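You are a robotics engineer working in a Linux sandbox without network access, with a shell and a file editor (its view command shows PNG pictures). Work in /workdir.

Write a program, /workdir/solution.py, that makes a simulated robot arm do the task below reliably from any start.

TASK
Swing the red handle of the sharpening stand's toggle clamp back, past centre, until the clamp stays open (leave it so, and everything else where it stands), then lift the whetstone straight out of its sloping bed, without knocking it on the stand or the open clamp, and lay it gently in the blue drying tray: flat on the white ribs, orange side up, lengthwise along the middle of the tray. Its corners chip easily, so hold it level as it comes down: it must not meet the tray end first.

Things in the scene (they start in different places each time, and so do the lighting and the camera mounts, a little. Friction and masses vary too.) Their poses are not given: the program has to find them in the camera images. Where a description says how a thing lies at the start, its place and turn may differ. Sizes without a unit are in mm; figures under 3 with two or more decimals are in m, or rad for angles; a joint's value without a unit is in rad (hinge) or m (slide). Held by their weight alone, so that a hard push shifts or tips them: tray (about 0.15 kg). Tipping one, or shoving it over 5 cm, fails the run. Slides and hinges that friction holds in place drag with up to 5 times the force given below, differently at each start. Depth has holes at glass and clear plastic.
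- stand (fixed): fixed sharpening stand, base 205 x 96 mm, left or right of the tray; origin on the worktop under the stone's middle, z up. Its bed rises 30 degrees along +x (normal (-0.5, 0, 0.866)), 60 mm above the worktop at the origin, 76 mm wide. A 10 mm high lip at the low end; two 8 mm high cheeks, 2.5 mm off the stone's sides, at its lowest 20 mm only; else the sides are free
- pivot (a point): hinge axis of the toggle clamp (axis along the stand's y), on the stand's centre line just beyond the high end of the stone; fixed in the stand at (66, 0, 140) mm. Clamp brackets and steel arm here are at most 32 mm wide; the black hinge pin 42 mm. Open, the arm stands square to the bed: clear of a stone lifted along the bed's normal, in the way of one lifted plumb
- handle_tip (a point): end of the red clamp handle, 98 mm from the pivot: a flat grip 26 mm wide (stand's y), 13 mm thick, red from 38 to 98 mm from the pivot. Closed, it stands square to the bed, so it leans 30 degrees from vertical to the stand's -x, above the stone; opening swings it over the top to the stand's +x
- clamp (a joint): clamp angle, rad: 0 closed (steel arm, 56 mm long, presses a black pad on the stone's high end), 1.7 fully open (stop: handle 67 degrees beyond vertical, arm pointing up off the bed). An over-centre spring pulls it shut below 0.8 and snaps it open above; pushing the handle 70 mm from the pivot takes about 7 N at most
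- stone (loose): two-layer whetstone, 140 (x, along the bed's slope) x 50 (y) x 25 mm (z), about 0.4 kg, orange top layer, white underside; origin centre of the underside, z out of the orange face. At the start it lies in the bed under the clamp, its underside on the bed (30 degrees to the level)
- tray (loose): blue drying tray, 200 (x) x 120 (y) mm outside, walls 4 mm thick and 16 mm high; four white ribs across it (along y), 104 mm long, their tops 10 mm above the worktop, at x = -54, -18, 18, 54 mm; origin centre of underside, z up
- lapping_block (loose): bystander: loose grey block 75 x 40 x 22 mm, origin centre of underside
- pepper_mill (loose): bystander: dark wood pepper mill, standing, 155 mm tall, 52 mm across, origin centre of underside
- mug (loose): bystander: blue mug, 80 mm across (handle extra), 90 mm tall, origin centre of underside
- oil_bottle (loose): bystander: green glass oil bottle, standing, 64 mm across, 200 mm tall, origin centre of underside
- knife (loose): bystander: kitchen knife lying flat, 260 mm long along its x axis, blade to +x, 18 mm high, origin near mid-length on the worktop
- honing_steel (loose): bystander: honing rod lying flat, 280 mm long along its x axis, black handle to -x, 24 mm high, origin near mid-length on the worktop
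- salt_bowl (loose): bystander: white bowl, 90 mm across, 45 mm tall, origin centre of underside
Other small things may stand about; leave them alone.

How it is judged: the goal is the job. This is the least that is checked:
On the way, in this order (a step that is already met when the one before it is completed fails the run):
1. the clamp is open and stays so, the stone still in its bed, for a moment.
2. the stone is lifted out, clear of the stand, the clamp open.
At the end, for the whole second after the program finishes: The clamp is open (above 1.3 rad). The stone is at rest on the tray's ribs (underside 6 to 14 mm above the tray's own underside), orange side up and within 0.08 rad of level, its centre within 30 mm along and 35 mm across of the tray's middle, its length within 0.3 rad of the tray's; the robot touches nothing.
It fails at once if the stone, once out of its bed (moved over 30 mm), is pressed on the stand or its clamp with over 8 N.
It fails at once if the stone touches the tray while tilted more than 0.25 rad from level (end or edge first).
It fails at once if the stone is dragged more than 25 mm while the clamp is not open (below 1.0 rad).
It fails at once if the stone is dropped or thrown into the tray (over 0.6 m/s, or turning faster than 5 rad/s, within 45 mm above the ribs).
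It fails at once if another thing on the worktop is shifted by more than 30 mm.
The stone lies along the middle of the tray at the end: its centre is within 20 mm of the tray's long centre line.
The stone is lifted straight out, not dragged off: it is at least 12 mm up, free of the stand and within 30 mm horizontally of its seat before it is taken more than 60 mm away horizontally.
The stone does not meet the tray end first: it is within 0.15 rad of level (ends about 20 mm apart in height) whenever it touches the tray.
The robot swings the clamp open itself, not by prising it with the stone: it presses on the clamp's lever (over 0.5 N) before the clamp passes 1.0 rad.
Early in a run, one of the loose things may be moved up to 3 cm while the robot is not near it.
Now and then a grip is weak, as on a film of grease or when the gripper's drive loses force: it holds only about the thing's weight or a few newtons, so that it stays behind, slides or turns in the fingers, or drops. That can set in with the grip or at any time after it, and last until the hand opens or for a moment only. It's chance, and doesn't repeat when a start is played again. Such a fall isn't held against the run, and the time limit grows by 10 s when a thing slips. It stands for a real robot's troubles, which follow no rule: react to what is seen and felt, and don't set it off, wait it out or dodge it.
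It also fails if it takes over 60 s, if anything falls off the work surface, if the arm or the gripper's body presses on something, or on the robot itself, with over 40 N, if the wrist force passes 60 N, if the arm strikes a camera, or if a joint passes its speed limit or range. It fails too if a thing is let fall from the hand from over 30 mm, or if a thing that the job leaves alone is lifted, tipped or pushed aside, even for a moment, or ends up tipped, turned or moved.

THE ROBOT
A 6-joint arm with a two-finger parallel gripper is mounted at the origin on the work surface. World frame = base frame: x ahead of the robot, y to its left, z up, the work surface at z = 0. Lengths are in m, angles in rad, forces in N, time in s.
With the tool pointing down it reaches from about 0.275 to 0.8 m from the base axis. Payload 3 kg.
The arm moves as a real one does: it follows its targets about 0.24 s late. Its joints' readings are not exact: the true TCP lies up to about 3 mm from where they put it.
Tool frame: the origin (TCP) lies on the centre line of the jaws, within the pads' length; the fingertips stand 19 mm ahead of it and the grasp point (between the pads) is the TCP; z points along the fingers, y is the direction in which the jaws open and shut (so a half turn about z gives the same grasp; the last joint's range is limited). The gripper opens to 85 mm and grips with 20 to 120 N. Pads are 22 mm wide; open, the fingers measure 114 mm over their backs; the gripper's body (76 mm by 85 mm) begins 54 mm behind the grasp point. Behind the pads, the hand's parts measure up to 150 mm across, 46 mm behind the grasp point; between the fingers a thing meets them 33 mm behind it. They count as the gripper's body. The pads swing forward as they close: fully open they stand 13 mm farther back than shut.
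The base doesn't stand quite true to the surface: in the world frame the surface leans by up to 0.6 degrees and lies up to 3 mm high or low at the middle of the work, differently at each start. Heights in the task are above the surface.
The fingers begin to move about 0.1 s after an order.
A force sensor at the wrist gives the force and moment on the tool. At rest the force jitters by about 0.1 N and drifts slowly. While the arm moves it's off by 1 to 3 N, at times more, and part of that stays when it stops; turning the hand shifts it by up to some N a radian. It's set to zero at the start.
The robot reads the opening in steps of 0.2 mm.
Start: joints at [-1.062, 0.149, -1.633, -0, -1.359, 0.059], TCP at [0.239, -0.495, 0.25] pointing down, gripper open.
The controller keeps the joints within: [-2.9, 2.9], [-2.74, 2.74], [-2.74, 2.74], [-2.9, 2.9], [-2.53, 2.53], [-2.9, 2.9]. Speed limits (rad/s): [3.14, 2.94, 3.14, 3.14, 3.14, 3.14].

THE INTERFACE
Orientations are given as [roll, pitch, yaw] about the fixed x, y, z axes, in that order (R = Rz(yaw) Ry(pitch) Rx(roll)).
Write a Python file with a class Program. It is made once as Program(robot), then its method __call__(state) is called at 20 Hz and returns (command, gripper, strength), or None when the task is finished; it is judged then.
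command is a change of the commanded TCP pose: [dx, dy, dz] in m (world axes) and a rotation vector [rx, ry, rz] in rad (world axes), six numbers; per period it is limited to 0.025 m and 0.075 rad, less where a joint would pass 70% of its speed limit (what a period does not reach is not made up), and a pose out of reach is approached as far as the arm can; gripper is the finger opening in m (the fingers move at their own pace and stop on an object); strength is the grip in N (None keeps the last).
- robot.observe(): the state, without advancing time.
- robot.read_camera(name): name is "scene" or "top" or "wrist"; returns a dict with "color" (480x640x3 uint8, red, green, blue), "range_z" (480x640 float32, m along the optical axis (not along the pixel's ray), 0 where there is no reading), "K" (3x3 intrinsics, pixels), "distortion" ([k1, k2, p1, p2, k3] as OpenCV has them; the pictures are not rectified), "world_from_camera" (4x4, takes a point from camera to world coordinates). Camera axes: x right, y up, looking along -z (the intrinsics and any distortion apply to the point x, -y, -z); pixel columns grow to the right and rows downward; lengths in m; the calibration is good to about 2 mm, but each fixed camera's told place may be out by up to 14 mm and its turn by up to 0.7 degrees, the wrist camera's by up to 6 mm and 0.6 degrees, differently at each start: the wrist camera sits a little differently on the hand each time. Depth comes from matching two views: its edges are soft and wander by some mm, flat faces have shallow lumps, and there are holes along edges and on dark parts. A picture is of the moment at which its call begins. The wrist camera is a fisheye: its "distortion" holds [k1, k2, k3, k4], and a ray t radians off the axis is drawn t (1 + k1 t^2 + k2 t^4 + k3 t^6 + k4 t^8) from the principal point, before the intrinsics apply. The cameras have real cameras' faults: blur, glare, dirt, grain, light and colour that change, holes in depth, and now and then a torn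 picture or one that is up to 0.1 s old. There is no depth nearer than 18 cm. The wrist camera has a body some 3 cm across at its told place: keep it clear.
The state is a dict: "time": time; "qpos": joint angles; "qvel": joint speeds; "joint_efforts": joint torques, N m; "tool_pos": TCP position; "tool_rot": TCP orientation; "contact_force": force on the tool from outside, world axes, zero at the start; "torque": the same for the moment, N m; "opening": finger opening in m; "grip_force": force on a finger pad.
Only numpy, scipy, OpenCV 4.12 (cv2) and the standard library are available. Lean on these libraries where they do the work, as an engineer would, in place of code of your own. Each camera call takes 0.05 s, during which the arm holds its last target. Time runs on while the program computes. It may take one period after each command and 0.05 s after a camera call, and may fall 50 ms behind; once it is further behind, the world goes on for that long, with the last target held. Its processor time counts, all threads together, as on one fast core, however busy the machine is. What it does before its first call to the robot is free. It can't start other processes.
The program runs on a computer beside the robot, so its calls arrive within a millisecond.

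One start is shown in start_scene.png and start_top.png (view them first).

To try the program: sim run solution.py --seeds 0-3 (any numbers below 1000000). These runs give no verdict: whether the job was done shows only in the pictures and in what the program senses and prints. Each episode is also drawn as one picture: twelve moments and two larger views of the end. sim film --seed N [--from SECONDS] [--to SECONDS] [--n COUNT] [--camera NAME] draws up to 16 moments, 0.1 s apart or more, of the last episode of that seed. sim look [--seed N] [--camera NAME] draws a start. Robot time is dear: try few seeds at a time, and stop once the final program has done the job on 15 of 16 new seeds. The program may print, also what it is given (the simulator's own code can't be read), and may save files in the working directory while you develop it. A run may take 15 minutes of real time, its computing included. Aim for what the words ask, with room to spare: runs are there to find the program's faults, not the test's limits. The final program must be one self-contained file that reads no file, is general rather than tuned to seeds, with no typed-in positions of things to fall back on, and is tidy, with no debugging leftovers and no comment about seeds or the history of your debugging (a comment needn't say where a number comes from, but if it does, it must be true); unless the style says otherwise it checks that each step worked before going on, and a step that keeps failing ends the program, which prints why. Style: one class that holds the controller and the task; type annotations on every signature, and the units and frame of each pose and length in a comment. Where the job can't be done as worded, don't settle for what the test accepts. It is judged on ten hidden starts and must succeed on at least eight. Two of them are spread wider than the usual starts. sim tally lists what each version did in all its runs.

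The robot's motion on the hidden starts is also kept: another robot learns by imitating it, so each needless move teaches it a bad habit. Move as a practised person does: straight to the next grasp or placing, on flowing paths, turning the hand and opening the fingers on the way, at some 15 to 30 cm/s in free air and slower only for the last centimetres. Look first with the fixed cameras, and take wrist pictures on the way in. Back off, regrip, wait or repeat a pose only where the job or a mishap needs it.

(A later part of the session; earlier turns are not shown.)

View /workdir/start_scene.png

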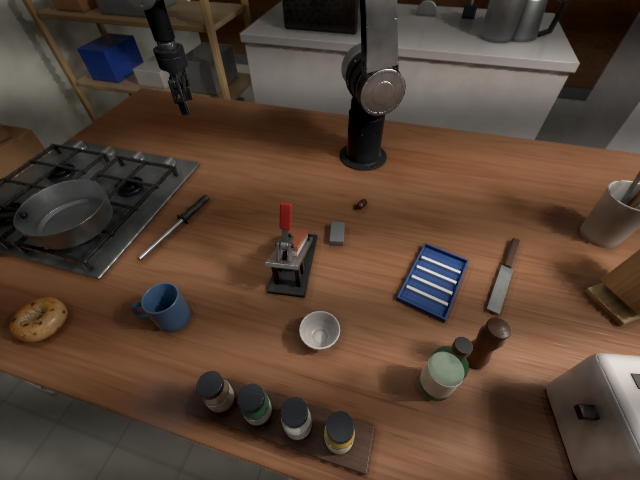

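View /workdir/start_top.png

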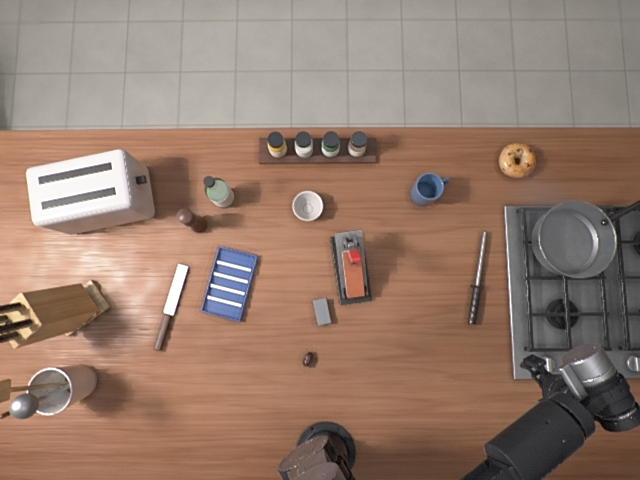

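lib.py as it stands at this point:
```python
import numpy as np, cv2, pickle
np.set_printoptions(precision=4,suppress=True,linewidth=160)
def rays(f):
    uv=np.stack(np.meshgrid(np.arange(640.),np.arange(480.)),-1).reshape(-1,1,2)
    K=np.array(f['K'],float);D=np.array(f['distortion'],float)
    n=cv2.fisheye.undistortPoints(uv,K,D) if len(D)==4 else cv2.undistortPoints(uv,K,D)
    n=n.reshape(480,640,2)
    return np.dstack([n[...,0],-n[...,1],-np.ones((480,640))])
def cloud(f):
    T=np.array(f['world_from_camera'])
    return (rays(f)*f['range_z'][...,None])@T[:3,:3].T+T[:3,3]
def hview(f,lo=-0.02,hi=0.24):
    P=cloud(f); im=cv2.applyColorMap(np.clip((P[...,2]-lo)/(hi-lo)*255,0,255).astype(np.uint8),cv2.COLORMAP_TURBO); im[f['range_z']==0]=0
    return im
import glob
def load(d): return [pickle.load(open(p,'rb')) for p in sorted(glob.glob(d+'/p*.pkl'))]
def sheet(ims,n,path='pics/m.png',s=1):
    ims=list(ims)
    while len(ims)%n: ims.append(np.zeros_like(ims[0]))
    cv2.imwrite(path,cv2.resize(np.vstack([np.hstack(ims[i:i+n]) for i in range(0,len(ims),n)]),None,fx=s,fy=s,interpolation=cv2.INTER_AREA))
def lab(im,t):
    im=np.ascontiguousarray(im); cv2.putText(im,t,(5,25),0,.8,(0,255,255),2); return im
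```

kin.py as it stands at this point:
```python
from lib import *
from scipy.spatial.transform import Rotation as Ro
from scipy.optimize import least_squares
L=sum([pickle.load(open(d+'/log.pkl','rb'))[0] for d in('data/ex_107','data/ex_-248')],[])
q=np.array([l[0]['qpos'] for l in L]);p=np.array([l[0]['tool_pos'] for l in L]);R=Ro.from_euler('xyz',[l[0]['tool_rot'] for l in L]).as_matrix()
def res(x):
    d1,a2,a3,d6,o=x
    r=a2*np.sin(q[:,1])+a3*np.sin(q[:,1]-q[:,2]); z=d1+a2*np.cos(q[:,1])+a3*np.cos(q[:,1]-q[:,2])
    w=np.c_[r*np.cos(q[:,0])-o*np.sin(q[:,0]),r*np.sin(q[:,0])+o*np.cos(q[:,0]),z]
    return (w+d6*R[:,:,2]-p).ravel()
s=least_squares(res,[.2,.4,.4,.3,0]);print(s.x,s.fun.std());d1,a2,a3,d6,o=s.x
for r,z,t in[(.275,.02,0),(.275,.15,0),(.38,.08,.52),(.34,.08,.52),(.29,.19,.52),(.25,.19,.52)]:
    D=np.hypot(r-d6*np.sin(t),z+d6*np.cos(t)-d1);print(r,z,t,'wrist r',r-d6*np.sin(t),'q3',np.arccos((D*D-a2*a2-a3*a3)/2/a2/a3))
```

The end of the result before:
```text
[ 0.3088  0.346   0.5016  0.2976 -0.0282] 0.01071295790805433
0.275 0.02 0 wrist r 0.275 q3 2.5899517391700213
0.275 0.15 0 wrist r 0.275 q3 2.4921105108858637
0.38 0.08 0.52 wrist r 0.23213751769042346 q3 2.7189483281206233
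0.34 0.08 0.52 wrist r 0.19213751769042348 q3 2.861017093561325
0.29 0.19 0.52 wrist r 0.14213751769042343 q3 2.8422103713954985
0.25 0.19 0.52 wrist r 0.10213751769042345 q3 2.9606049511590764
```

```bash
cd /workdir; cat > kin.py <<'E'
from lib import *
from scipy.spatial.transform import Rotation as Ro
import itertools
L=sum([pickle.load(open(d+'/log.pkl','rb'))[0] for d in('data/ex_107','data/ex_-248')],[])
q=np.array([l[0]['qpos'] for l in L]);p=np.array([l[0]['tool_pos'] for l in L]);R=Ro.from_euler('xyz',[l[0]['tool_rot'] for l in L])
def chain(q,s4,s6):
    out=[];c=Ro.identity(len(q))
    for j,(a,s) in enumerate(zip('zyyzyz',(1,1,-1,s4,-1,s6))): c=c*Ro.from_euler(a,s*q[:,j:j+1]);out.append(c)
    return out
for s4,s6 in itertools.product((1,-1),(1,-1)):
    C=chain(q,s4,s6);E=C[-1].inv()*R;e=(E*E.mean().inv()).magnitude().max();print(s4,s6,e,E.mean().as_rotvec())
    if e<.02:
        M=[c.as_matrix() for c in C]
        cols=[(0,0),(0,1),(0,2),(1,2),(2,0),(2,2),(3,1),(4,2)]
        A=np.stack([M[i][:,:,k].ravel() for i,k in cols],1);x=np.linalg.lstsq(A,p.ravel(),rcond=None)[0];print(dict(zip(cols,x.round(4))),(A@x-p.ravel()).std())
E
python3 kin.py
```

```text
1 1 1.196049237811322e-15 [0.     0.     3.1416]
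{(0, 0): np.float64(-0.0), (0, 1): np.float64(0.0181), (0, 2): np.float64(0.283), (1, 2): np.float64(0.3768), (2, 0): np.float64(-0.0), (2, 2): np.float64(0.5043), (3, 1): np.float64(-0.0504), (4, 2): np.float64(0.2996)} 6.305343564823093e-16
1 -1 3.1377496051218094 [ 0.     0.    -0.001]
-1 1 0.9236051608374928 [-0.7549  0.031   3.0472]
-1 -1 2.6934532177963755 [-0.      0.186   2.9412]
```

```bash
cd /workdir; cat > solution.py <<'E'
"""Open the sharpening stand's toggle clamp and lay the whetstone in the drying tray.

Units are m, rad, N and s. A pose is a 4x4 matrix, in the world frame unless noted.
  stone frame  origin in the middle of the orange face, x lengthwise, z out of that face
  seat frame   the stone frame while the stone lies in the bed, x up the slope
  tray frame   origin in the middle of the plane of the rib tops, x lengthwise, z up
  tool frame   origin at the TCP, z along the fingers, y across the jaws, camera on the +x side
"""
from __future__ import annotations

from types import SimpleNamespace
from typing import Any, Callable, Generator, Sequence

import cv2
import numpy as np
from scipy.interpolate import BSpline
from scipy.optimize import least_squares
from scipy.spatial import cKDTree
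from scipy.spatial.transform import Rotation

Array = np.ndarray
View = SimpleNamespace                      # a rectified picture, see Program._view
Route = list[tuple[Array, float]]           # spline control poses (world), each with a speed in m/s
Steps = Generator[Array, None, Any]         # yields one pose change per control period


class Program:
    """Controller and task. The task is a generator that is advanced once per control period."""

    # Things (m, rad)
    STONE = np.array([0.140, 0.050, 0.025])         # length, width, thickness
    SLOPE = np.radians(30.0)
    PIVOT = np.array([0.0972, 0.0, 0.0113])         # clamp hinge, seat frame
    HANDLE_HALF_THICKNESS = 0.0065
    TRAY = np.array([0.200, 0.120])                 # length, width
    RIB_X = (-0.054, -0.018, 0.018, 0.054)          # tray frame
    RIB_HEIGHT = 0.010                              # above the worktop
    WORK_AREA = np.array([[0.20, -0.55], [0.85, 0.55]])  # corners of the searched area, world x and y

    # Hand (m, N)
    PAD_HALF_WIDTH = 0.011
    TIP_SHUT, TIP_OPEN = 0.019, 0.006               # fingertips ahead of the TCP
    OPENING = 0.072                                 # to pass over the stone
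    GRASP_DEPTH = 0.002                             # TCP below the orange face
    GRIP = 70.0

    # Motion (s, m, rad, N)
    PERIOD = 0.05
    FAST, NEAR, CREEP = 0.28, 0.10, 0.012           # m/s
    ACCELERATION = 0.6                              # m/s^2
    TURN_LENGTH = 0.26                              # m of travel that one rad of turn counts as
    PUSH_RADIUS = 0.076                             # from the hinge to the pushing fingertip
    HOVER = 0.080                                   # TCP above the orange face; the camera still has depth
    LIFT = 0.055                                    # along the stone's normal
    BUMP_FORCE, TOUCH_FORCE = 25.0, 2.5
    TRIES = 4

    def __init__(self, robot: Any) -> None:
        cv2.setNumThreads(1)
        self.robot = robot
        self.rng = np.random.default_rng(0)
        self.lenses: dict[str, SimpleNamespace] = {}
        self.state: dict[str, Any] = {}
        self.target = np.eye(4)                     # commanded tool pose
        self.speed = 0.0                            # of the target along its route, m/s
        self.gripper = 0.085                        # commanded opening, m
        self.mount_error = np.zeros(3)              # true minus told wrist camera place, tool frame, m
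        self.seat = np.eye(4)
        self.stone = np.eye(4)
        self.tray = np.eye(4)
        self.held = np.eye(4)                       # stone pose in the tool frame
        self.clamp: float | None = None             # latest seen clamp angle, rad
        self.tall = np.zeros((0, 3))                # points on tall bystanders, world, m
        self.sightings: list[Array] = []            # stone poses seen by the wrist camera on this approach
        self.task = self._task()

    def __call__(self, state: dict[str, Any]) -> tuple[Array, float, float] | None:
        self.state = state
        try:
            return next(self.task), self.gripper, self.GRIP
        except StopIteration:
            return None
        except RuntimeError as reason:
            self._say(f"giving up: {reason}")
            return None

    def _say(self, text: str) -> None:
        print(f"{self.state['time']:5.1f} s  {text}")

    # ---------------------------------------------------------------- task

    def _task(self) -> Steps:
        self.target = self._tool()
        yield from self._survey()
        yield from self._reach_handle()
        yield from self._open_clamp()
        for _ in range(self.TRIES):
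            if (yield from self._grasp()) and (yield from self._carry()) and (yield from self._lay_down()):
                self._say("done: the stone lies in the tray")
                return
            yield from self._return_to_stone()
        raise RuntimeError(f"the stone is not in the tray after {self.TRIES} tries")

    def _survey(self) -> Steps:
        """Find the stand, the tray and the tall bystanders with the fixed cameras."""
        seat = tray = None
        for camera in ("top", "scene") * self.TRIES:
            view = self._view(camera)
            if seat is None and (seat := self._find_seat(view)) is not None:
                self.tall = self._find_tall(view, seat)
            if tray is None:
                tray = self._find_tray(view, None)
            if seat is not None and tray is not None:
                self.seat, self.stone, self.tray = seat, seat, tray
                return
            yield np.zeros(6)
        raise RuntimeError(f"cannot see the {'stand' if seat is None else 'tray'}")

    def _reach_handle(self) -> Steps:
        """Fly to just short of the handle, calibrating the wrist camera and sighting the stand on the way."""
        start, errors, calibrations = self.target, [], iter(range(3, 0, -1))

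        def route() -> Route:
            behind = self._over(self.seat, 0.0, 0.0, 0.135)
            return [(start, self.FAST), (self._between(start, behind, 0.6), self.FAST), (behind, self.FAST),
                    (self._push_pose(0.0, 0.020), self.NEAR)]

        def look() -> None:
            if self.gripper > 0.0:
                if (error := self._find_mount_error(self._view("wrist"))) is not None:
                    errors.append(error)
                if next(calibrations) == 1:
                    self.mount_error = np.median(errors, axis=0) if errors else np.zeros(3)
                    self.gripper = 0.0
            elif np.linalg.norm(self._tool()[:3, 3] - self._push_pose(0.0, 0.0)[:3, 3]) < 0.24:
                self._sight_stone(self._view("wrist"), seated=True)

        if not (yield from self._follow(route, look, end_speed=self.NEAR)):
            raise RuntimeError("bumped into something on the way to the clamp")
        for _ in range(self.TRIES):
            if self.sightings:
                return
            yield from self._settle()
            self._sight_stone(self._view("wrist"), seated=True)
        raise RuntimeError("the wrist camera cannot see the stone in its bed")

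    def _open_clamp(self) -> Steps:
        """Push the handle past centre with the shut fingertips, then swing back to hover over the stone."""
        angle = 0.0
        for attempt in range(self.TRIES):
            arc = np.linspace(angle, min(max(1.15 + 0.15 * attempt, angle + 0.5), 1.6), 6)
            push = [(self.target, self.NEAR)] + [(self._push_pose(a, 0.0), 1.3 * self.NEAR) for a in arc]
            if not (yield from self._follow(lambda: push)):
                self._say("the handle resists")
            yield from self._leave_handle()
            angle = self.clamp
            for camera in ("scene", "top") * 2:
                if angle is None:
                    angle = self._find_clamp_angle(self._view(camera))
            if angle is None:
                raise RuntimeError("cannot see the clamp's handle")
            if angle > 1.4:
                self._say(f"the clamp is open ({angle:.2f} rad)")
                return
            self._say(f"the clamp stands at {angle:.2f} rad, pushing again")
            angle, self.gripper = max(angle - 0.1, 0.0), 0.0
            again = [(self.target, self.FAST), (self._over(self.seat, 0.03, 0.0, 0.12), self.FAST),
                     (self._push_pose(angle, 0.020), self.NEAR)]
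            yield from self._follow(lambda: again)
            yield from self._settle()
        raise RuntimeError("the clamp does not stay open")

    def _leave_handle(self) -> Steps:
        """Arch over the raised clamp arm to the stone, opening the fingers and checking the clamp."""
        start, self.clamp, self.sightings = self.target, None, []
        start_x = (np.linalg.inv(self.seat) @ start)[0, 3]

        def route() -> Route:
            return [(start, self.FAST), (self._over(self.seat, start_x, 0.0, 0.125), self.FAST),
                    (self._over(self.seat, 0.075, 0.0, 0.130), self.FAST),
                    (self._over(self.stone, 0.0, 0.0, 0.125), self.FAST),
                    (self._over(self.stone, 0.0, 0.0, self.HOVER), 1.5 * self.NEAR)]

        def look() -> None:
            x, _, z = (np.linalg.inv(self.seat) @ self._tool())[:3, 3]     # TCP, seat frame
            if z < 0.09:
                return
            self.gripper = self.OPENING
            view = self._view("wrist")
            if (angle := self._find_clamp_angle(view)) is not None:
                self.clamp = angle
            if x < 0.08:
                self._sight_stone(view)

        if not (yield from self._follow(route, look, end_speed=1.5 * self.NEAR)):
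            raise RuntimeError("bumped into the clamp")

    def _grasp(self) -> Steps:
        """From the hover pose, go down round the middle of the stone and grip it. True if it is held firmly."""
        start = self.target

        def route() -> Route:
            return [(start, 1.5 * self.NEAR), (self._over(self.stone, 0.0, 0.0, 0.035), 1.5 * self.NEAR),
                    (self._over(self.stone, 0.0, 0.0, -self.GRASP_DEPTH), 0.5 * self.NEAR)]

        def look() -> None:
            if (np.linalg.inv(self.stone) @ self._tool())[2, 3] > self.HOVER:
                self._sight_stone(self._view("wrist"))

        if not (yield from self._follow(route, look, bump=12.0)):
            self._say("the fingers met something on the way down")
            return False
        yield from self._arrive()
        self.gripper = 0.0
        for _ in range(20):
            yield np.zeros(6)
            if self.state["grip_force"] > 0.6 * self.GRIP:
                break
        if abs(self.state["opening"] - self.STONE[1]) > 0.005 or self.state["grip_force"] < 0.3 * self.GRIP:
            self._say(f"bad grip: {self.state['opening'] * 1e3:.0f} mm, {self.state['grip_force']:.0f} N")
            return False
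        self.held = np.linalg.inv(self._tool()) @ self.stone
        return True

    def _carry(self) -> Steps:
        """Lift the stone along its normal, leave the stand sideways and level it on the way to the tray."""
        start, taken = self.target, self.stone
        lifted = taken @ self._pose([0.0, 0.0, self.LIFT + 0.010])
        way = [(taken @ self._pose([0.0, 0.0, 0.5 * self.LIFT]), self.NEAR), (lifted, self.NEAR)]
        across = (np.linalg.inv(self.seat) @ taken)[1, 3]
        if abs(across) < 0.06:
            side = np.sign((np.linalg.inv(self.seat) @ self.tray)[1, 3])
            for y in (0.03, 0.11):
                way.append((self._pose(self.seat[:3, 1] * (side * y - across)) @ lifted, self.FAST))
        height = self._clear_height(way[-1][0][:3, 3], self.tray[:3, 3])
        if height > way[-1][0][2, 3]:
            way.append((self._pose([0.0, 0.0, height - way[-1][0][2, 3]]) @ way[-1][0], self.FAST))
        trays: list[Array] = []

        def route() -> Route:
            rest, to_tool = self._rest_pose(), np.linalg.inv(self.held)
            above = self._pose([0.0, 0.0, max(height - rest[2, 3], 0.075)]) @ rest
            stone_route = way + [(above, self.FAST), (self._pose([0.0, 0.0, 0.040]) @ rest, 1.2 * self.NEAR)]
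            return [(start, 0.5 * self.NEAR)] + [(pose @ to_tool, speed) for pose, speed in stone_route]

        def look() -> None:
            if np.linalg.norm((self._tool() - self.tray)[:2, 3]) < 0.20:
                view = self._view("wrist")
                if (tray := self._find_tray(view, self.tray)) is not None:
                    trays.append(tray)
                    self.tray = self._median_pose(trays[-3:])
                self._check_held(view)

        return (yield from self._follow(route, look, stop=self._lost, end_speed=self.NEAR))

    def _lay_down(self) -> Steps:
        """Lower the stone until the ribs take it, let go and rise. True if it is then seen lying well."""
        start = self.target

        def route() -> Route:
            rest, to_tool = self._rest_pose(), np.linalg.inv(self.held)
            return [(start, self.NEAR)] + [(self._pose([0.0, 0.0, z]) @ rest @ to_tool, speed)
                                           for z, speed in ((0.020, 0.7 * self.NEAR), (0.004, 2 * self.CREEP))]

        if not (yield from self._follow(route, lambda: self._check_held(self._view("wrist")), stop=self._lost,
                                        end_speed=self.CREEP)):
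            return False
        unloaded = self.state["contact_force"][2]
        for _ in range(round(0.030 / (self.CREEP * self.PERIOD))):
            if self.state["contact_force"][2] - unloaded > self.TOUCH_FORCE:
                break
            if self._lost():
                return False
            yield self._command(self._pose([0.0, 0.0, -self.CREEP * self.PERIOD]) @ self.target)
        else:
            raise RuntimeError("the stone does not meet the tray")
        self.stone = self._tool() @ self.held
        yield self._command(self._pose([0.0, 0.0, (self._tool() - self.target)[2, 3]]) @ self.target)
        yield from self._let_go()
        self.sightings = []
        for _ in range(self.TRIES):
            if self._sight_stone(self._view("wrist")):
                return self._lies_well()
            yield np.zeros(6)
        return False

    def _let_go(self) -> Steps:
        """Open the fingers and draw back along them to where the camera has depth."""
        self.gripper = self.OPENING
        for _ in range(20):
            yield np.zeros(6)
            if self.state["opening"] > self.STONE[1] + 0.004:
                break
        back = [(self.target, self.NEAR), (self.target @ self._pose([0.0, 0.0, -self.HOVER - 0.015]), self.FAST)]
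        yield from self._follow(lambda: back)
        yield from self._arrive(0.008)

    def _return_to_stone(self) -> Steps:
        raise RuntimeError("no recovery")
        yield

    def _lost(self) -> bool:
        """Whether the fingers have closed on nothing."""
        return self.state["opening"] < self.STONE[1] - 0.006

    def _lies_well(self) -> bool:
        """Whether the stone as last seen lies flat on the ribs, along the middle of the tray."""
        pose = np.linalg.inv(self.tray) @ self.stone        # tray frame
        along, across, up = pose[:3, 3] - [0.0, 0.0, self.STONE[2]]
        tilt, turn = np.arccos(min(pose[2, 2], 1.0)), np.arcsin(abs(pose[1, 0]))
        self._say(f"stone in the tray frame: {along * 1e3:.0f} mm along, {across * 1e3:.0f} mm across, "
                  f"{up * 1e3:.0f} mm up, tilt {tilt:.3f} rad, turn {turn:.3f} rad")
        return abs(along) < 0.020 and abs(across) < 0.014 and abs(up) < 0.007 and tilt < 0.06 and turn < 0.18

    # ---------------------------------------------------------------- poses

    @staticmethod
    def _pose(position: Sequence[float] | Array, rpy: Sequence[float] | Array = (0.0, 0.0, 0.0)) -> Array:
        """Pose from a position (m) and roll, pitch and yaw (rad)."""
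        pose = np.eye(4)
        pose[:3, :3], pose[:3, 3] = Rotation.from_euler("xyz", rpy).as_matrix(), position
        return pose

    @staticmethod
    def _change(start: Array, end: Array) -> Array:
        """Shift (m) and rotation vector (rad), world axes, that take one pose to another."""
        return np.r_[end[:3, 3] - start[:3, 3], Rotation.from_matrix(end[:3, :3] @ start[:3, :3].T).as_rotvec()]

    @staticmethod
    def _changed(start: Array, change: Array) -> Array:
        """The pose that a shift (m) and a rotation vector (rad), world axes, lead to."""
        pose = np.eye(4)
        pose[:3, :3] = Rotation.from_rotvec(change[3:]).as_matrix() @ start[:3, :3]
        pose[:3, 3] = start[:3, 3] + change[:3]
        return pose

    def _between(self, start: Array, end: Array, share: float) -> Array:
        return self._changed(start, share * self._change(start, end))

    def _median_pose(self, poses: list[Array]) -> Array:
        return self._changed(poses[-1], np.median([self._change(poses[-1], pose) for pose in poses], axis=0))

    def _tool(self) -> Array:
        """Measured tool pose."""
        return self._pose(self.state["tool_pos"], self.state["tool_rot"])

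    def _over(self, frame: Array, x: float, y: float, z: float) -> Array:
        """Tool pose at (x, y, z), m in a stone or seat frame, with the fingers square to its face."""
        return frame @ self._pose([x, y, z], [np.pi, 0.0, 0.0])

    def _push_pose(self, angle: float, gap: float) -> Array:
        """Tool pose with the shut fingertips' edge `gap` m short of the handle at clamp angle `angle`."""
        along = np.array([np.sin(angle), 0.0, np.cos(angle)])       # seat frame
        ahead = np.array([np.cos(angle), 0.0, -np.sin(angle)])
        edge = self.PIVOT + self.PUSH_RADIUS * along - (self.HANDLE_HALF_THICKNESS + gap) * ahead
        return self._over(self.seat, *(edge + [-self.PAD_HALF_WIDTH, 0.0, self.TIP_SHUT]))

    def _rest_pose(self) -> Array:
        """Stone pose on the ribs, whichever way round takes less turning."""
        reverse = self.tray[:3, 0] @ self.stone[:3, 0] < 0.0
        return self.tray @ self._pose([0.0, 0.0, self.STONE[2]], [0.0, 0.0, np.pi * reverse])

    def _clear_height(self, start: Array, end: Array) -> float:
        """Height (m) of the orange face at which the stone clears the tall things between two world points."""
        distance, _ = cKDTree(np.linspace(start[:2], end[:2], 30)).query(self.tall[:, :2])
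        return self.tall[distance < 0.085, 2].max(initial=0.0) + self.STONE[2] + 0.025

    # ---------------------------------------------------------------- motion

    def _command(self, pose: Array) -> Array:
        """Move the target towards a tool pose, within what the arm accepts in one period."""
        change = self._change(self.target, pose)
        change /= max(1.0, np.linalg.norm(change[:3]) / 0.020, np.linalg.norm(change[3:]) / 0.065)
        self.target = self._changed(self.target, change)
        return change

    def _follow(self, route: Callable[[], Route], look: Callable[[], None] | None = None,
                stop: Callable[[], bool] | None = None, end_speed: float = 0.0, bump: float = BUMP_FORCE) -> Steps:
        """Follow the B-spline of a route that may shift while `look` takes pictures.

        Returns False if `stop` said so or the hand met more than `bump` N.
        """
        start, force = self.target, np.array(self.state["contact_force"])

        def control_points() -> Array:
            return np.array([np.r_[self._change(start, pose), speed] for pose, speed in route()])

        points = control_points()
        degree = min(2, len(points) - 1)
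        knots = np.r_[np.zeros(degree), np.linspace(0.0, 1.0, len(points) - degree + 1), np.ones(degree)]
        grid, progress, tick = np.linspace(0.0, 1.0, 200), 0.0, 0
        while progress < 1.0:
            if np.linalg.norm(self.state["contact_force"] - force) > bump:
                self.speed = 0.0
                yield self._command(self._tool())
                return False
            if stop is not None and stop():
                self.speed = 0.0
                return False
            if look is not None and tick % 4 == 0:
                look()
            tick += 1
            points += 0.3 * (control_points() - points)
            spline = BSpline(knots, points, degree)
            distance, limit = self._speed_limits(spline(grid), end_speed)
            here = np.interp(progress, grid, distance)
            allowed = np.interp(here + 0.5 * self.speed * self.PERIOD, distance, limit)
            self.speed = min(self.speed + self.ACCELERATION * self.PERIOD, allowed)
            progress = np.interp(here + self.speed * self.PERIOD, distance, grid)
            yield self._command(self._changed(start, spline(progress)[:6]))
        self.speed = end_speed
        return True

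    def _speed_limits(self, samples: Array, end_speed: float) -> tuple[Array, Array]:
        """Distance (m) along a sampled spline, and the speed (m/s) that its bends and its end allow there."""
        steps = np.diff(samples, axis=0)
        lengths = np.maximum(np.linalg.norm(steps[:, :3], axis=1),
                             self.TURN_LENGTH * np.linalg.norm(steps[:, 3:6], axis=1)) + 1e-9
        distance = np.r_[0.0, np.cumsum(lengths)]
        bend = np.linalg.norm(np.diff(steps[:, :3] / lengths[:, None], axis=0), axis=1) / lengths[1:]
        limit = np.minimum(samples[:, 6], np.sqrt(self.ACCELERATION / np.r_[1e-6, bend + 1e-6, 1e-6]))
        limit[-1] = max(end_speed, self.CREEP)
        braking = 2.0 * self.ACCELERATION * distance
        return distance, np.sqrt(np.minimum.accumulate((limit ** 2 + braking)[::-1])[::-1] - braking)

    def _arrive(self, tolerance: float = 0.0015) -> Steps:
        """Wait until the lagging arm is within `tolerance` m of its target."""
        self.speed = 0.0
        for _ in range(12):
            if np.linalg.norm((self._tool() - self.target)[:3, 3]) < tolerance:
                return
            yield np.zeros(6)

    def _settle(self) -> Steps:
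        yield np.zeros(6)
        yield from self._arrive()

    # ---------------------------------------------------------------- perception

    def _view(self, camera: str) -> View:
        """Take a picture and rectify it to a pinhole camera with x right, y down and z ahead."""
        frame = self.robot.read_camera(camera)
        if camera not in self.lenses:
            self.lenses[camera] = self._lens(frame, fisheye=camera == "wrist")
        lens = self.lenses[camera]
        pose = np.array(frame["world_from_camera"]) @ np.diag([1.0, -1.0, -1.0, 1.0])
        if camera == "wrist":
            pose[:3, 3] += self._tool()[:3, :3] @ self.mount_error
        depth = cv2.remap(frame["range_z"], *lens.maps, cv2.INTER_NEAREST)
        color = cv2.blur(cv2.remap(frame["color"], *lens.maps, cv2.INTER_LINEAR), (3, 3)).astype(np.float32)
        red, green, blue = cv2.split(color)
        total = red + green + blue + 15.0
        points = cv2.transform(lens.rays * depth[..., None], pose[:3])       # world, m
        worktop = self._fit_worktop(points[::8, ::8][depth[::8, ::8] > 0])
        return View(pose=pose, lens=lens, points=points, valid=depth > 0, worktop=worktop,
                    height=cv2.transform(points, np.array([[-worktop[0], -worktop[1], 1.0, -worktop[2]]])),
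                    warmth=(red - blue) / total, redness=(red - 2.0 * green + blue) / total,
                    noise=0.0025 if camera == "wrist" else 0.007)            # bound on depth noise, m

    @staticmethod
    def _lens(frame: dict[str, Any], fisheye: bool) -> SimpleNamespace:
        """Rectifying maps, pinhole matrix and per-pixel rays (camera frame, z = 1) of a camera."""
        matrix, distortion = np.array(frame["K"], float), np.array(frame["distortion"], float)
        rows, columns = frame["range_z"].shape
        pinhole = matrix @ np.diag([0.8, 0.8, 1.0]) if fisheye else matrix
        rectify = cv2.fisheye.initUndistortRectifyMap if fisheye else cv2.initUndistortRectifyMap
        maps = rectify(matrix, distortion, np.eye(3), pinhole, (columns, rows), cv2.CV_32FC1)
        pixels = np.dstack([*np.meshgrid(np.arange(columns), np.arange(rows)), np.ones((rows, columns))])
        inside = (maps[0] > 0) & (maps[0] < columns - 1) & (maps[1] > 0) & (maps[1] < rows - 1)
        return SimpleNamespace(maps=maps, matrix=pinhole, inside=inside,
                               rays=cv2.transform(pixels.astype(np.float32), np.linalg.inv(pinhole)))

    def _in_work_area(self, points: Array) -> Array:
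        (x0, y0), (x1, y1) = self.WORK_AREA
        return (points[..., 0] > x0) & (points[..., 0] < x1) & (points[..., 1] > y0) & (points[..., 1] < y1)

    def _fit_worktop(self, points: Array) -> Array:
        """Coefficients (a, b, c) of the worktop z = a x + b y + c among world points (m)."""
        points = points[self._in_work_area(points) & (abs(points[:, 2]) < 0.035)].astype(float)
        if len(points) < 100:
            return np.zeros(3)
        design = np.c_[points[:, :2], np.ones(len(points))]
        plane = np.array([0.0, 0.0, np.median(points[:, 2])])
        for _ in range(4):
            error = abs(points[:, 2] - design @ plane)
            near = error <= 2.5 * np.median(error)
            plane = np.linalg.lstsq(design[near], points[near, 2], rcond=None)[0]
        return plane

    @staticmethod
    def _blobs(mask: Array, smallest: int) -> list[Array]:
        """Masks of up to four connected regions of at least `smallest` pixels, largest first."""
        _, labels, stats, _ = cv2.connectedComponentsWithStats(mask.astype(np.uint8))
        areas = stats[1:, cv2.CC_STAT_AREA]
        return [labels == i + 1 for i in np.argsort(-areas)[:4] if areas[i] >= smallest]

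    @staticmethod
    def _morph(mask: Array, operation: int, size: int) -> Array:
        return cv2.morphologyEx(mask.astype(np.uint8), operation, np.ones((size, size), np.uint8)) > 0

    @staticmethod
    def _on_plane(rays: Array, camera: Array) -> Array:
        """Where rays of a camera meet the plane z = 0 of the frame its pose is given in: x and y, m."""
        rays = rays @ camera[:3, :3].T
        return camera[:2, 3] - rays[:, :2] * (camera[2, 3] / rays[:, 2:])

    def _find_seat(self, view: View) -> Array | None:
        """Rough seat pose from a fixed camera: the shut red handle gives the place, the ramp under it the turn."""
        usable = view.valid & self._in_work_area(view.points)
        red = usable & (view.redness > 0.12) & (view.warmth > 0.1) & (view.height > 0.16) & (view.height < 0.25)
        for handle in self._blobs(self._morph(red, cv2.MORPH_CLOSE, 3), 15):
            centre = np.median(view.points[handle & red], axis=0)
            close = np.hypot(view.points[..., 0] - centre[0], view.points[..., 1] - centre[1]) < 0.13
            for ramp in self._blobs(usable & close & (view.height > 0.04) & (view.height < 0.125), 300)[:1]:
                points = view.points[ramp].astype(float)
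                covariance = np.cov(points.T)
                spread, axes = np.linalg.eigh(covariance[:2, :2])
                slope = covariance[2, :2] @ axes[:, 1] / spread[1]
                if 0.25 < abs(slope) < 0.9:
                    uphill = axes[:, 1] * np.sign(slope)
                    # The red grip is seen about 25 mm uphill of the stand's origin, the bed is 60 mm high there.
                    bed = self._pose([*(centre[:2] - 0.025 * uphill), 0.060],
                                     [0.0, -self.SLOPE, np.arctan2(uphill[1], uphill[0])])
                    return bed @ self._pose([0.0, 0.0, self.STONE[2]])
        return None

    def _find_tall(self, view: View, seat: Array) -> Array:
        """World points (m) on things that stand over 50 mm tall, the stand left out."""
        mask = view.valid & self._in_work_area(view.points) & (view.height > 0.05) & (view.height < 0.23)
        points = view.points[self._morph(mask, cv2.MORPH_OPEN, 3)]
        x, y, _ = ((points - seat[:3, 3]) @ seat[:3, :3]).T     # seat frame
        return points[(abs(x - 0.025) > 0.14) | (abs(y) > 0.065)]

    def _find_mount_error(self, view: View) -> Array | None:
        """Error in the wrist camera's told place (tool frame, m), from the outline of the open fingertips."""
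        tips = self._tool() @ self._pose([0.0, 0.0, self.TIP_OPEN])
        camera = np.linalg.inv(tips) @ view.pose
        hole = self._morph(~view.valid & view.lens.inside, cv2.MORPH_OPEN, 5)
        x, y = self._on_plane(view.lens.rays[hole], camera).T
        fronts, edges = [], []
        for side in (-1.0, 1.0):
            finger = (abs(side * y - 0.042) < 0.014) & (x > -0.012) & (x < 0.025)
            if finger.sum() < 200:
                return None
            fronts.append(np.percentile(x[finger], 98))
            edges.append(side * np.percentile(side * y[finger & (x > fronts[-1] - 0.020)], 2))
        seen = np.array([np.mean(fronts), np.mean(edges), 0.0])
        scale = self.state["opening"] / (edges[1] - edges[0])
        error = [self.PAD_HALF_WIDTH, 0.0, 0.0] - (camera[:3, 3] + scale * (seen - camera[:3, 3]))
        return error if abs(error).max() < 0.010 and abs(fronts[1] - fronts[0]) < 0.004 else None

    def _sight_stone(self, view: View, seated: bool = False) -> bool:
        """Refine the stone's pose from a wrist picture; while it is `seated`, the seat's too."""
        pose = self._find_stone(view, self.stone, 0.11, seated)
        if pose is None:
            return False
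        self.sightings.append(pose)
        self.stone = self._median_pose(self.sightings[-3:])
        if seated:
            self.seat = self.stone
        return True

    def _find_stone(self, view: View, guess: Array, reach: float, seated: bool = False) -> Array | None:
        """Stone pose from a flat orange face of the right size within `reach` m of a guessed pose.

        The low end of a `seated` stone may be hidden; its place is then taken from the high end.
        """
        step = 2 if view.noise < 0.005 else 1
        points, height = view.points[::step, ::step], view.height[::step, ::step]
        near = np.hypot(points[..., 0] - guess[0, 3], points[..., 1] - guess[1, 3]) < reach
        raised = view.valid[::step, ::step] & near & (height > 0.014) & (height < 0.16)
        for orange in self._blobs(raised & (view.warmth[::step, ::step] > 0.08), 150):
            plane = self._fit_plane(points[orange], view.noise)
            flat = raised & (abs(cv2.transform(points, np.linalg.inv(plane)[2:3])) < view.noise)
            flat = self._morph(self._morph(flat, cv2.MORPH_CLOSE, 3), cv2.MORPH_OPEN, 5)
            faces = self._blobs(flat, 150)
            if plane[2, 2] < 0.6 or not faces:
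                continue
            face = max(faces, key=lambda blob: np.count_nonzero(blob & orange))
            outline = self._on_plane(view.lens.rays[::step, ::step][face], np.linalg.inv(plane) @ view.pose)
            centre, (length, width), degrees = cv2.minAreaRect(outline.astype(np.float32))
            if length < width:
                length, width, degrees = width, length, degrees + 90.0
            pose = plane @ self._pose([*centre, 0.0], [0.0, 0.0, np.radians(degrees)])
            if pose[:3, 0] @ guess[:3, 0] < 0.0:
                pose = pose @ self._pose([0.0, 0.0, 0.0], [0.0, 0.0, np.pi])
            missing, slack = self.STONE[0] - length, 0.003 + 2.0 * view.noise
            if abs(width - self.STONE[1]) > slack or not -slack < missing < (0.07 if seated else slack):
                continue
            return pose @ self._pose([-0.5 * missing * (missing > slack), 0.0, 0.0])
        return None

    def _fit_plane(self, points: Array, tolerance: float) -> Array:
        """Pose, z up, of the plane that most world points lie within `tolerance` m of (RANSAC)."""
        points = points[self.rng.integers(len(points), size=1500)].astype(float)
        a, b, c = points[:180].reshape(3, -1, 3)
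        normals = np.cross(b - a, c - a)
        normals /= np.linalg.norm(normals, axis=1, keepdims=True) + 1e-12
        votes = (abs(points @ normals.T - np.sum(a * normals, axis=1)) < tolerance) & (abs(normals[:, 2]) > 0.5)
        inliers = votes[:, votes.sum(axis=0).argmax()]
        pose = np.eye(4)
        for _ in range(2):
            if inliers.sum() < 10:
                break
            centre = points[inliers].mean(axis=0)
            normal, _, along = np.linalg.eigh(np.cov(points[inliers].T))[1].T
            normal = normal * np.copysign(1.0, normal[2])
            pose[:3] = np.c_[along, np.cross(normal, along), normal, centre]
            inliers = abs((points - centre) @ normal) < tolerance
        return pose

    def _find_clamp_angle(self, view: View) -> float | None:
        """Clamp angle (rad) from the direction of the red grip about the hinge."""
        points = view.points[view.valid & (view.redness > 0.12) & (view.warmth > 0.1) & (view.height > 0.135)]
        x, y, z = ((points - self.seat[:3, 3]) @ self.seat[:3, :3] - self.PIVOT).T     # from the hinge, seat axes
        radius = np.hypot(x, z)
        grip = (abs(y) < 0.04) & (radius > 0.035) & (radius < 0.125) & (x > -0.03)
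        if grip.sum() < (300 if view.noise < 0.005 else 25):
            return None
        return float(np.median(np.arctan2(x, z)[grip] + self.HANDLE_HALF_THICKNESS / radius[grip]))

    def _find_tray(self, view: View, guess: Array | None) -> Array | None:
        """Tray pose, by matching its blue and white pattern; near a guessed pose or in the whole work area."""
        if guess is None:
            guess, _ = self._match_tray(view, self.WORK_AREA, 0.005, np.arange(-0.5 * np.pi, 0.5 * np.pi, 0.13))
        area = guess[:2, 3] + [[-0.18], [0.18]]
        turn = np.arctan2(guess[1, 0], guess[0, 0])
        pose, score = self._match_tray(view, area, 0.0025, turn + np.linspace(-0.21, 0.21, 7))
        if score < 0.2:
            return None
        turn = np.arctan2(pose[1, 0], pose[0, 0])
        return self._match_tray(view, pose[:2, 3] + [[-0.14], [0.14]], 0.0015, turn + np.linspace(-0.04, 0.04, 5))[0]

    def _match_tray(self, view: View, area: Array, cell: float, turns: Array) -> tuple[Array, float]:
        """Best tray pose and its score (1 is a full match) in a plan view of `area` (world x and y corners, m)."""
        a, b, c = view.worktop
        x0, y0 = area[0]
        grid = np.array([[cell, 0.0, x0], [0.0, cell, y0],          # plan pixel to world point at rib height
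                         [a * cell, b * cell, a * x0 + b * y0 + c + self.RIB_HEIGHT], [0.0, 0.0, 1.0]])
        if not hasattr(view, "blue"):
            view.blue = np.clip((-view.warmth - 0.05) / 0.04, -1.0, 1.0) * (view.valid & (view.height < 0.028))
        plan = cv2.warpPerspective(view.blue, view.lens.matrix @ np.linalg.inv(view.pose)[:3] @ grid,
                                   tuple(int(n) for n in (area[1] - area[0]) / cell),
                                   flags=cv2.INTER_LINEAR | cv2.WARP_INVERSE_MAP)
        half = round(0.13 / cell)
        u, v = np.meshgrid(*[np.arange(-half, half + 1, dtype=np.float32) * cell] * 2)
        matches = []
        for turn in turns:
            cos, sin = float(np.cos(turn)), float(np.sin(turn))
            x, y = abs(u * cos + v * sin), abs(v * cos - u * sin)   # tray frame, folded
            outside = np.maximum(x - 0.5 * self.TRAY[0], y - 0.5 * self.TRAY[1])
            rib = (np.minimum(abs(x - self.RIB_X[2]), abs(x - self.RIB_X[3])) < 0.004) & (y < 0.052)
            pattern = np.where(rib | (outside > 0.0), -1.0, 1.0).astype(np.float32) * (outside < 0.015)
            scores = cv2.matchTemplate(plan, pattern, cv2.TM_CCORR) / abs(pattern).sum()
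            _, score, _, (column, row) = cv2.minMaxLoc(scores)
            matches.append((score, turn, column + half, row + half))
        score, turn, column, row = max(matches)
        return self._pose((grid @ [column, row, 1.0])[:3], [0.0, 0.0, turn]), score

    def _check_held(self, view: View) -> None:
        pass
E
cat > devtail.py <<'E'


import os, pickle, time
_Base = Program
class Program(_Base):
    def __init__(s, robot):
        s.log=[]; s.pics=[]; s.said=[]
        outer=s
        class R:
            def read_camera(_, n):
                f=robot.read_camera(n); outer.pics.append((outer.phase(),n,outer.state,f,dict(stone=outer.stone,seat=outer.seat,tray=outer.tray,held=outer.held,mount_error=outer.mount_error))); return f
            def observe(_): return robot.observe()
        super().__init__(R())
    def phase(s):
        import sys
        f=sys._getframe(); names=[]
        while f:
            names.append(f.f_code.co_name); f=f.f_back
        return names[names.index('_task')-1] if '_task' in names else ''
    def _say(s,t): s.said.append((s.state['time'],t)); super()._say(t)
    def __call__(s, st):
        t=time.process_time()
        try: r=super().__call__(st)
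        except Exception:
            import traceback; traceback.print_exc(); r=None
        g=s.task.gi_yieldfrom if s.task.gi_frame else None
        s.log.append((st,s.target.copy(),s.gripper,g.__name__ if g else '',time.process_time()-t,s.seat,s.stone,s.tray,s.held))
        if r is None:
            d='data/r_%d_%d'%(s.seat[0,3]*1e3,s.seat[1,3]*1e3); d+='_%d'%(time.time()%100000); os.makedirs(d,exist_ok=True); print(d, 'mount',(s.mount_error*1e3).round(1))
            pickle.dump((s.log,s.said),open(d+'/log.pkl','wb'))
            for i,p in enumerate(s.pics): pickle.dump(p,open(f'{d}/p{i:03d}.pkl','wb'))
        return r
E
cat > off.py <<'E'
from lib import *
import solution,time
class Fake:
    def read_camera(s,n): return s.f
def mk():
    r=Fake();return r,solution.Program(r)
def show(T): 
    from scipy.spatial.transform import Rotation as Ro
    return None if T is None else f"{(T[:3,3]*1e3).round(1)} {Ro.from_matrix(T[:3,:3]).as_euler('xyz').round(3)}"
def tm(f,*a):
    t=time.process_time();r=f(*a);return r,round((time.process_time()-t)*1e3)
E
cat > t1.py <<'E'
from off import *
for i in range(6):
    d=pickle.load(open(f'data/start{i}.pkl','rb')); r,p=mk(); p.state=d['state']
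    for n in('top','scene'):
        r.f=d[n]; v,t0=tm(p._view,n); s,t1=tm(p._find_seat,v); tr,t2=tm(p._find_tray,v,None)
        print(i,n,show(s),show(tr),t0,t1,t2,p._match_tray(v,tr[:2,3]+[[-.14],[.14]],.002,[np.arctan2(tr[1,0],tr[0,0])])[1],'\n      stone',show(p._find_stone(v,s,.5,True)),p._find_clamp_angle(v) if not setattr(p,'seat',s) else 0)
    r.f=d['wrist'];print(tm(p._find_mount_error,p._view('wrist')))
for d in('data/ex_107','data/ex_-248'):
    r,p=mk()
    for i,(tag,n,st,f) in enumerate(load(d)):
        r.f=f;p.state=st;v,t0=tm(p._view,n)
        if i==0:p.seat=p.stone=p._find_seat(v);p.tray=p._find_tray(v,None);print(show(p.seat),show(p.tray))
        elif n=='wrist':
            s,t1=tm(p._find_stone,v,p.seat,.11,True);tr,t2=tm(p._find_tray,v,p.tray);print(i,tag,show(s),'|',show(tr),t0,t1,t2,p._find_clamp_angle(v))
E
OMP_NUM_THREADS=1 python3 t1.py
```

```text
0 top [ 535.2 -238.2   81.7] [ 0.    -0.524  0.094] [541.  144.5  14.3] [ 0.     0.    -0.271] 30 11 24 0.8267213106155396 
      stone [ 533.8 -239.6   90.1] [-0.014 -0.568  0.116] 0.10249261882457467
0 scene [ 539.3 -226.5   81.7] [ 0.    -0.524  0.022] [542.  157.    2.7] [ 0.     0.    -0.271] 26 8 24 0.8408594131469727 
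      stone None -0.005458016575421942
(array([ 0.0014, -0.001 ,  0.003 ]), 5)
1 top [ 532.4 -261.1   81.7] [-0.    -0.524  0.4  ] [549.5 177.    5.5] [ 0.     0.    -0.061] 25 8 25 0.8513461351394653 
      stone [ 524.5 -261.5   73.3] [-0.051 -0.536  0.371] -0.049143216950482654
1 scene [ 547.8 -274.9   81.7] [ 0.    -0.524  0.2  ] [567.  157.    2.7] [ 0.     0.    -0.061] 19 7 23 0.8273903727531433 
      stone None -0.040296348823938066
(array([0.0047, 0.0034, 0.0004]), 4)
2 top [483.7 120.5  81.7] [-0.    -0.524 -0.357] [ 514.5 -250.5   14.4] [ 0.     0.    -0.351] 23 8 23 0.7989843487739563 
      stone [461.3 129.4  77.5] [-0.012 -0.532 -0.316] 0.07650926772841742
2 scene [471.3 129.9  81.7] [-0.    -0.524 -0.425] [ 499.5 -240.5   -2.9] [ 0.     0.    -0.351] 19 7 23 0.7854426503181458 
      stone None 0.0006434940283598298
(array([ 0.0066, -0.0017, -0.0009]), 4)
3 top [407.1 267.1  81.7] [ 0.    -0.524 -0.425] [422.  -89.   19.4] [0.    0.    0.169] 19 8 23 0.8365195989608765 
      stone [403.5 267.   95.2] [ 0.027 -0.536 -0.425] 0.11621699079671995
3 scene [395.3 267.6  81.7] [ 0.    -0.524 -0.529] [407.  -91.5  21.3] [0.    0.    0.189] 20 7 23 0.8136900067329407 
      stone None 0.11526676090313523
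(array([ 0.0051, -0.0023,  0.0018]), 5)
4 top [570.   94.5  81.7] [ 0.    -0.524 -0.36 ] [ 544.5 -315.5    4.7] [ 0.     0.    -0.271] 19 8 23 0.8266521096229553 
      stone [558.6  96.9  70.3] [ 0.019 -0.547 -0.328] 0.03919521616899256
4 scene [577.3  94.2  81.7] [ 0.    -0.524 -0.361] [ 552.  -318.    22.9] [ 0.     0.    -0.251] 19 7 24 0.8000068068504333 
      stone None 0.10343979307892777
(array([ 0.0014, -0.0005, -0.0043]), 5)
5 top [ 448.3 -268.6   81.7] [ 0.    -0.524 -0.153] [517.  158.    5.3] [ 0.     0.    -0.381] 19 7 24 0.8389793038368225 
      stone [ 439.7 -266.6   70.7] [ 0.087 -0.534 -0.219] -0.03271621297809081
5 scene [ 461.2 -273.4   81.7] [ 0.    -0.524 -0.213] [519.5 152.   15.1] [ 0.     0.    -0.351] 19 7 23 0.8114727735519409 
      stone [ 824.1 -586.8   38.4] [-0.268  0.052  0.896] 0.06287316866203055
(array([-0.0016, -0.0022, -0.0026]), 6)
[483.7 120.5  81.7] [-0.    -0.524 -0.357] [ 514.5 -250.5   14.4] [ 0.     0.    -0.351]
1 start None | [ 503.  -252.     7.3] [ 0.     0.    -0.371] 25 1 15 None
2 in None | [ 503.  -251.     7.3] [ 0.     0.    -0.371] 9 1 15 None
3 in None | [ 503.  -251.     7.3] [ 0.     0.    -0.391] 12 1 15 None
4 in None | [ 503.  -251.     7.3] [ 0.     0.    -0.371] 9 1 15 None
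5 in None | [ 503.  -251.     7.3] [ 0.     0.    -0.371] 9 1 15 None
6 in None | [ 518.  -239.5    7.4] [ 0.     0.    -0.351] 9 1 15 None
7 in None | [ 518.  -238.5    7.4] [ 0.     0.    -0.351] 9 1 16 None
8 in None | [ 518.  -238.5    7.1] [ 0.     0.    -0.351] 9 2 16 None
9 in None | [ 516.5 -239.5    6.5] [ 0.     0.    -0.351] 9 1 15 None
10 in [462.6 120.6  80.8] [ 0.017 -0.521 -0.34 ] | [ 515.5 -241.     5.6] [ 0.     0.    -0.351] 9 4 15 None
11 in [461.8 120.6  80.1] [ 0.028 -0.521 -0.363] | [ 514.  -241.     4.7] [ 0.     0.    -0.351] 9 5 16 None
12 in [461.5 121.1  79.7] [ 0.011 -0.519 -0.33 ] | [ 514.  -241.     4.1] [ 0.     0.    -0.351] 9 4 15 None
13 in [461.8 121.4  79.5] [ 0.012 -0.521 -0.335] | [ 514.  -240.     3.8] [ 0.     0.    -0.391] 10 5 16 None
14 in [461.7 121.8  79.3] [ 0.014 -0.517 -0.346] | [ 515.5 -236.     3.5] [ 0.     0.    -0.351] 9 4 15 None
15 in [460.7 121.4  78.7] [ 0.008 -0.52  -0.328] | [ 515.5 -236.     3.5] [ 0.     0.    -0.351] 9 4 16 None
16 in_end [460.7 121.6  78.7] [ 0.009 -0.52  -0.338] | [ 515.5 -236.     3.6] [ 0.     0.    -0.351] 9 4 15 None
19 pre [461.7 121.4  79.2] [ 0.023 -0.52  -0.362] | [ 515.5 -236.     3.5] [ 0.     0.    -0.351] 9 4 15 None
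20 pre [461.3 121.6  79. ] [ 0.01  -0.52  -0.342] | [ 515.5 -236.     3.5] [ 0.     0.    -0.351] 13 4 15 None
21 pre [461.2 121.3  78.9] [ 0.    -0.52  -0.322] | [ 515.5 -234.5    3.6] [ 0.     0.    -0.351] 9 5 15 None
22 pre [461.4 121.1  79.1] [ 0.008 -0.521 -0.337] | [ 516.5 -234.5    3.6] [ 0.     0.    -0.351] 9 4 15 None
23 pre_end [461.1 121.2  78.9] [ 0.013 -0.519 -0.338] | [ 516.5 -234.5    3.7] [ 0.     0.    -0.351] 9 5 15 None
26 up [461.2 121.1  79. ] [ 0.01  -0.521 -0.335] | [ 516.5 -234.5    3.6] [ 0.     0.    -0.351] 9 5 16 None
27 up [461.1 121.6  78.8] [ 0.003 -0.521 -0.32 ] | [ 515.5 -236.     3.5] [ 0.     0.    -0.351] 11 4 16 None
28 up [460.9 121.1  78.6] [ 0.009 -0.521 -0.327] | [ 515.5 -236.     3.1] [ 0.     0.    -0.351] 9 4 15 None
29 up [460.6 121.9  78.2] [ 0.01  -0.521 -0.327] | [ 515.5 -236.     3. ] [ 0.     0.    -0.351] 9 4 15 None
30 up_end [460.7 121.4  78.4] [ 0.008 -0.519 -0.327] | [ 514. -236.    3.] [ 0.     0.    -0.371] 9 4 15 None
33 tray [460.8 121.1  78.5] [ 0.008 -0.52  -0.327] | [ 515.5 -236.     3.1] [ 0.     0.    -0.351] 8 4 15 None
34 tray [460.9 120.8  78.9] [ 0.014 -0.521 -0.334] | [ 516.5 -237.     3.7] [ 0.     0.    -0.351] 9 4 15 None
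35 tray [462.7 119.3  80.5] [ 0.005 -0.523 -0.335] | [ 516.5 -237.     5. ] [ 0.     0.    -0.371] 9 4 16 None
36 tray [463.4 117.4  81.2] [ 0.02  -0.528 -0.349] | [ 516.5 -241.     6.6] [ 0.     0.    -0.351] 9 4 15 None
37 tray None | [ 518.  -243.     7.4] [ 0.     0.    -0.371] 11 6 15 None
38 tray None | [ 519.  -244.5    7.6] [ 0.     0.    -0.371] 9 1 15 None
39 tray None | [ 521.5 -252.     7.6] [ 0.     0.    -0.331] 9 1 16 None
40 tray None | [ 519.  -248.5    7.5] [ 0.     0.    -0.351] 9 1 15 None
41 tray None | [ 519.  -248.5    7.5] [ 0.     0.    -0.351] 9 1 15 None
42 tray_end None | [ 519.  -248.5    7.5] [ 0.     0.    -0.351] 9 1 15 None
[ 532.4 -261.1   81.7] [-0.    -0.524  0.4  ] [549.5 177.    5.5] [ 0.     0.    -0.061]
1 start None | None 24 4 7 None
2 in None | None 9 4 8 None
3 in None | None 11 4 8 None
4 in None | None 9 4 7 None
5 in None | None 8 4 7 None
6 in [ 487.7 -298.    56.3] [ 0.01  -0.528  0.357] | None 8 4 7 None
7 in [ 521.2 -285.3   77.4] [ 0.003 -0.523  0.357] | None 8 4 8 None
8 in [ 532.9 -281.1   84.6] [ 0.003 -0.52   0.355] | None 9 4 7 None
9 in [ 531.6 -282.    83.9] [ 0.003 -0.522  0.366] | None 9 4 7 -0.08018385705753378
10 in [ 532.2 -281.7   84.4] [-0.001 -0.518  0.359] | None 9 4 7 None
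11 in [ 531.4 -282.6   83.9] [-0.008 -0.522  0.371] | None 9 4 7 None
12 in [ 531.4 -282.8   83.9] [-0.006 -0.521  0.368] | None 9 4 8 None
13 in [ 531.1 -283.2   83.8] [-0.007 -0.52   0.365] | [581.5 147.5  10.3] [ 0.     0.    -0.091] 9 4 15 None
14 in [ 530.  -284.3   83.1] [-0.002 -0.517  0.365] | [580.5 146.5  10.1] [ 0.     0.    -0.081] 9 4 15 None
15 in [ 530.6 -284.1   83.5] [-0.003 -0.519  0.365] | [580.5 148.   10. ] [ 0.     0.    -0.081] 10 5 19 None
16 in_end [ 530.2 -284.5   83.2] [ 0.002 -0.517  0.36 ] | [580.5 148.   10. ] [ 0.     0.    -0.081] 12 6 19 None
19 pre [ 531.6 -283.7   84. ] [-0.001 -0.52   0.358] | [581.5 148.   10. ] [ 0.     0.    -0.081] 11 6 20 None
20 pre [ 531.1 -283.9   83.7] [-0.001 -0.521  0.362] | [581.5 146.5   9.8] [ 0.     0.    -0.091] 12 6 20 None
21 pre [ 530.7 -283.9   83.6] [-0.003 -0.519  0.363] | [581.5 148.    9.9] [ 0.     0.    -0.111] 12 6 19 None
22 pre [ 530.5 -283.8   83.5] [-0.008 -0.519  0.365] | [581.5 146.5   9.8] [ 0.     0.    -0.091] 11 5 14 None
23 pre_end [ 530.6 -284.    83.6] [-0.001 -0.519  0.359] | [581.5 148.    9.8] [ 0.     0.    -0.091] 9 4 15 None
26 up [ 530.6 -283.9   83.6] [-0.001 -0.519  0.359] | [581.5 148.    9.8] [ 0.     0.    -0.091] 9 4 15 None
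27 up [ 531.  -283.8   83.8] [ 0.003 -0.519  0.357] | [581.5 148.    9.8] [ 0.     0.    -0.091] 8 4 14 None
28 up [ 530.4 -283.6   83.5] [-0.002 -0.52   0.364] | [580.5 147.    9.7] [ 0.     0.    -0.101] 8 4 14 None
29 up [ 530.6 -284.    83.6] [-0.001 -0.519  0.358] | [580.5 146.5   9.7] [ 0.     0.    -0.081] 9 4 15 None
30 up_end [ 530.5 -283.8   83.5] [-0.009 -0.52   0.359] | [580.5 146.5   9.8] [ 0.     0.    -0.081] 9 4 15 None
33 tray [ 530.8 -284.    83.6] [-0.002 -0.52   0.358] | [580.5 146.5   9.8] [ 0.     0.    -0.081] 9 4 15 None
34 tray [ 530.7 -283.1   83.8] [-0.001 -0.519  0.36 ] | [580.5 148.   10.3] [ 0.     0.    -0.081] 9 4 15 None
35 tray [ 531.1 -281.6   84. ] [-0.003 -0.52   0.36 ] | [580.5 149.   11.3] [ 0.     0.    -0.061] 9 4 15 None
36 tray [ 531.8 -279.1   84. ] [-0.009 -0.52   0.368] | [580.5 151.5  12.2] [ 0.     0.    -0.061] 9 4 14 None
37 tray None | [581.5 154.   12.5] [ 0.     0.    -0.081] 9 3 15 None
38 tray None | [581.5 156.5  12.2] [ 0.     0.    -0.101] 9 1 15 None
39 tray None | [581.5 155.5  11.8] [ 0.     0.    -0.081] 9 1 15 None
40 tray None | [581.5 153.   11.5] [ 0.     0.    -0.061] 9 1 15 None
41 tray None | [581.5 151.5  11.5] [ 0.     0.    -0.061] 9 1 15 None
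42 tray_end None | [581.5 151.5  11.5] [ 0.     0.    -0.061] 9 1 15 None
```

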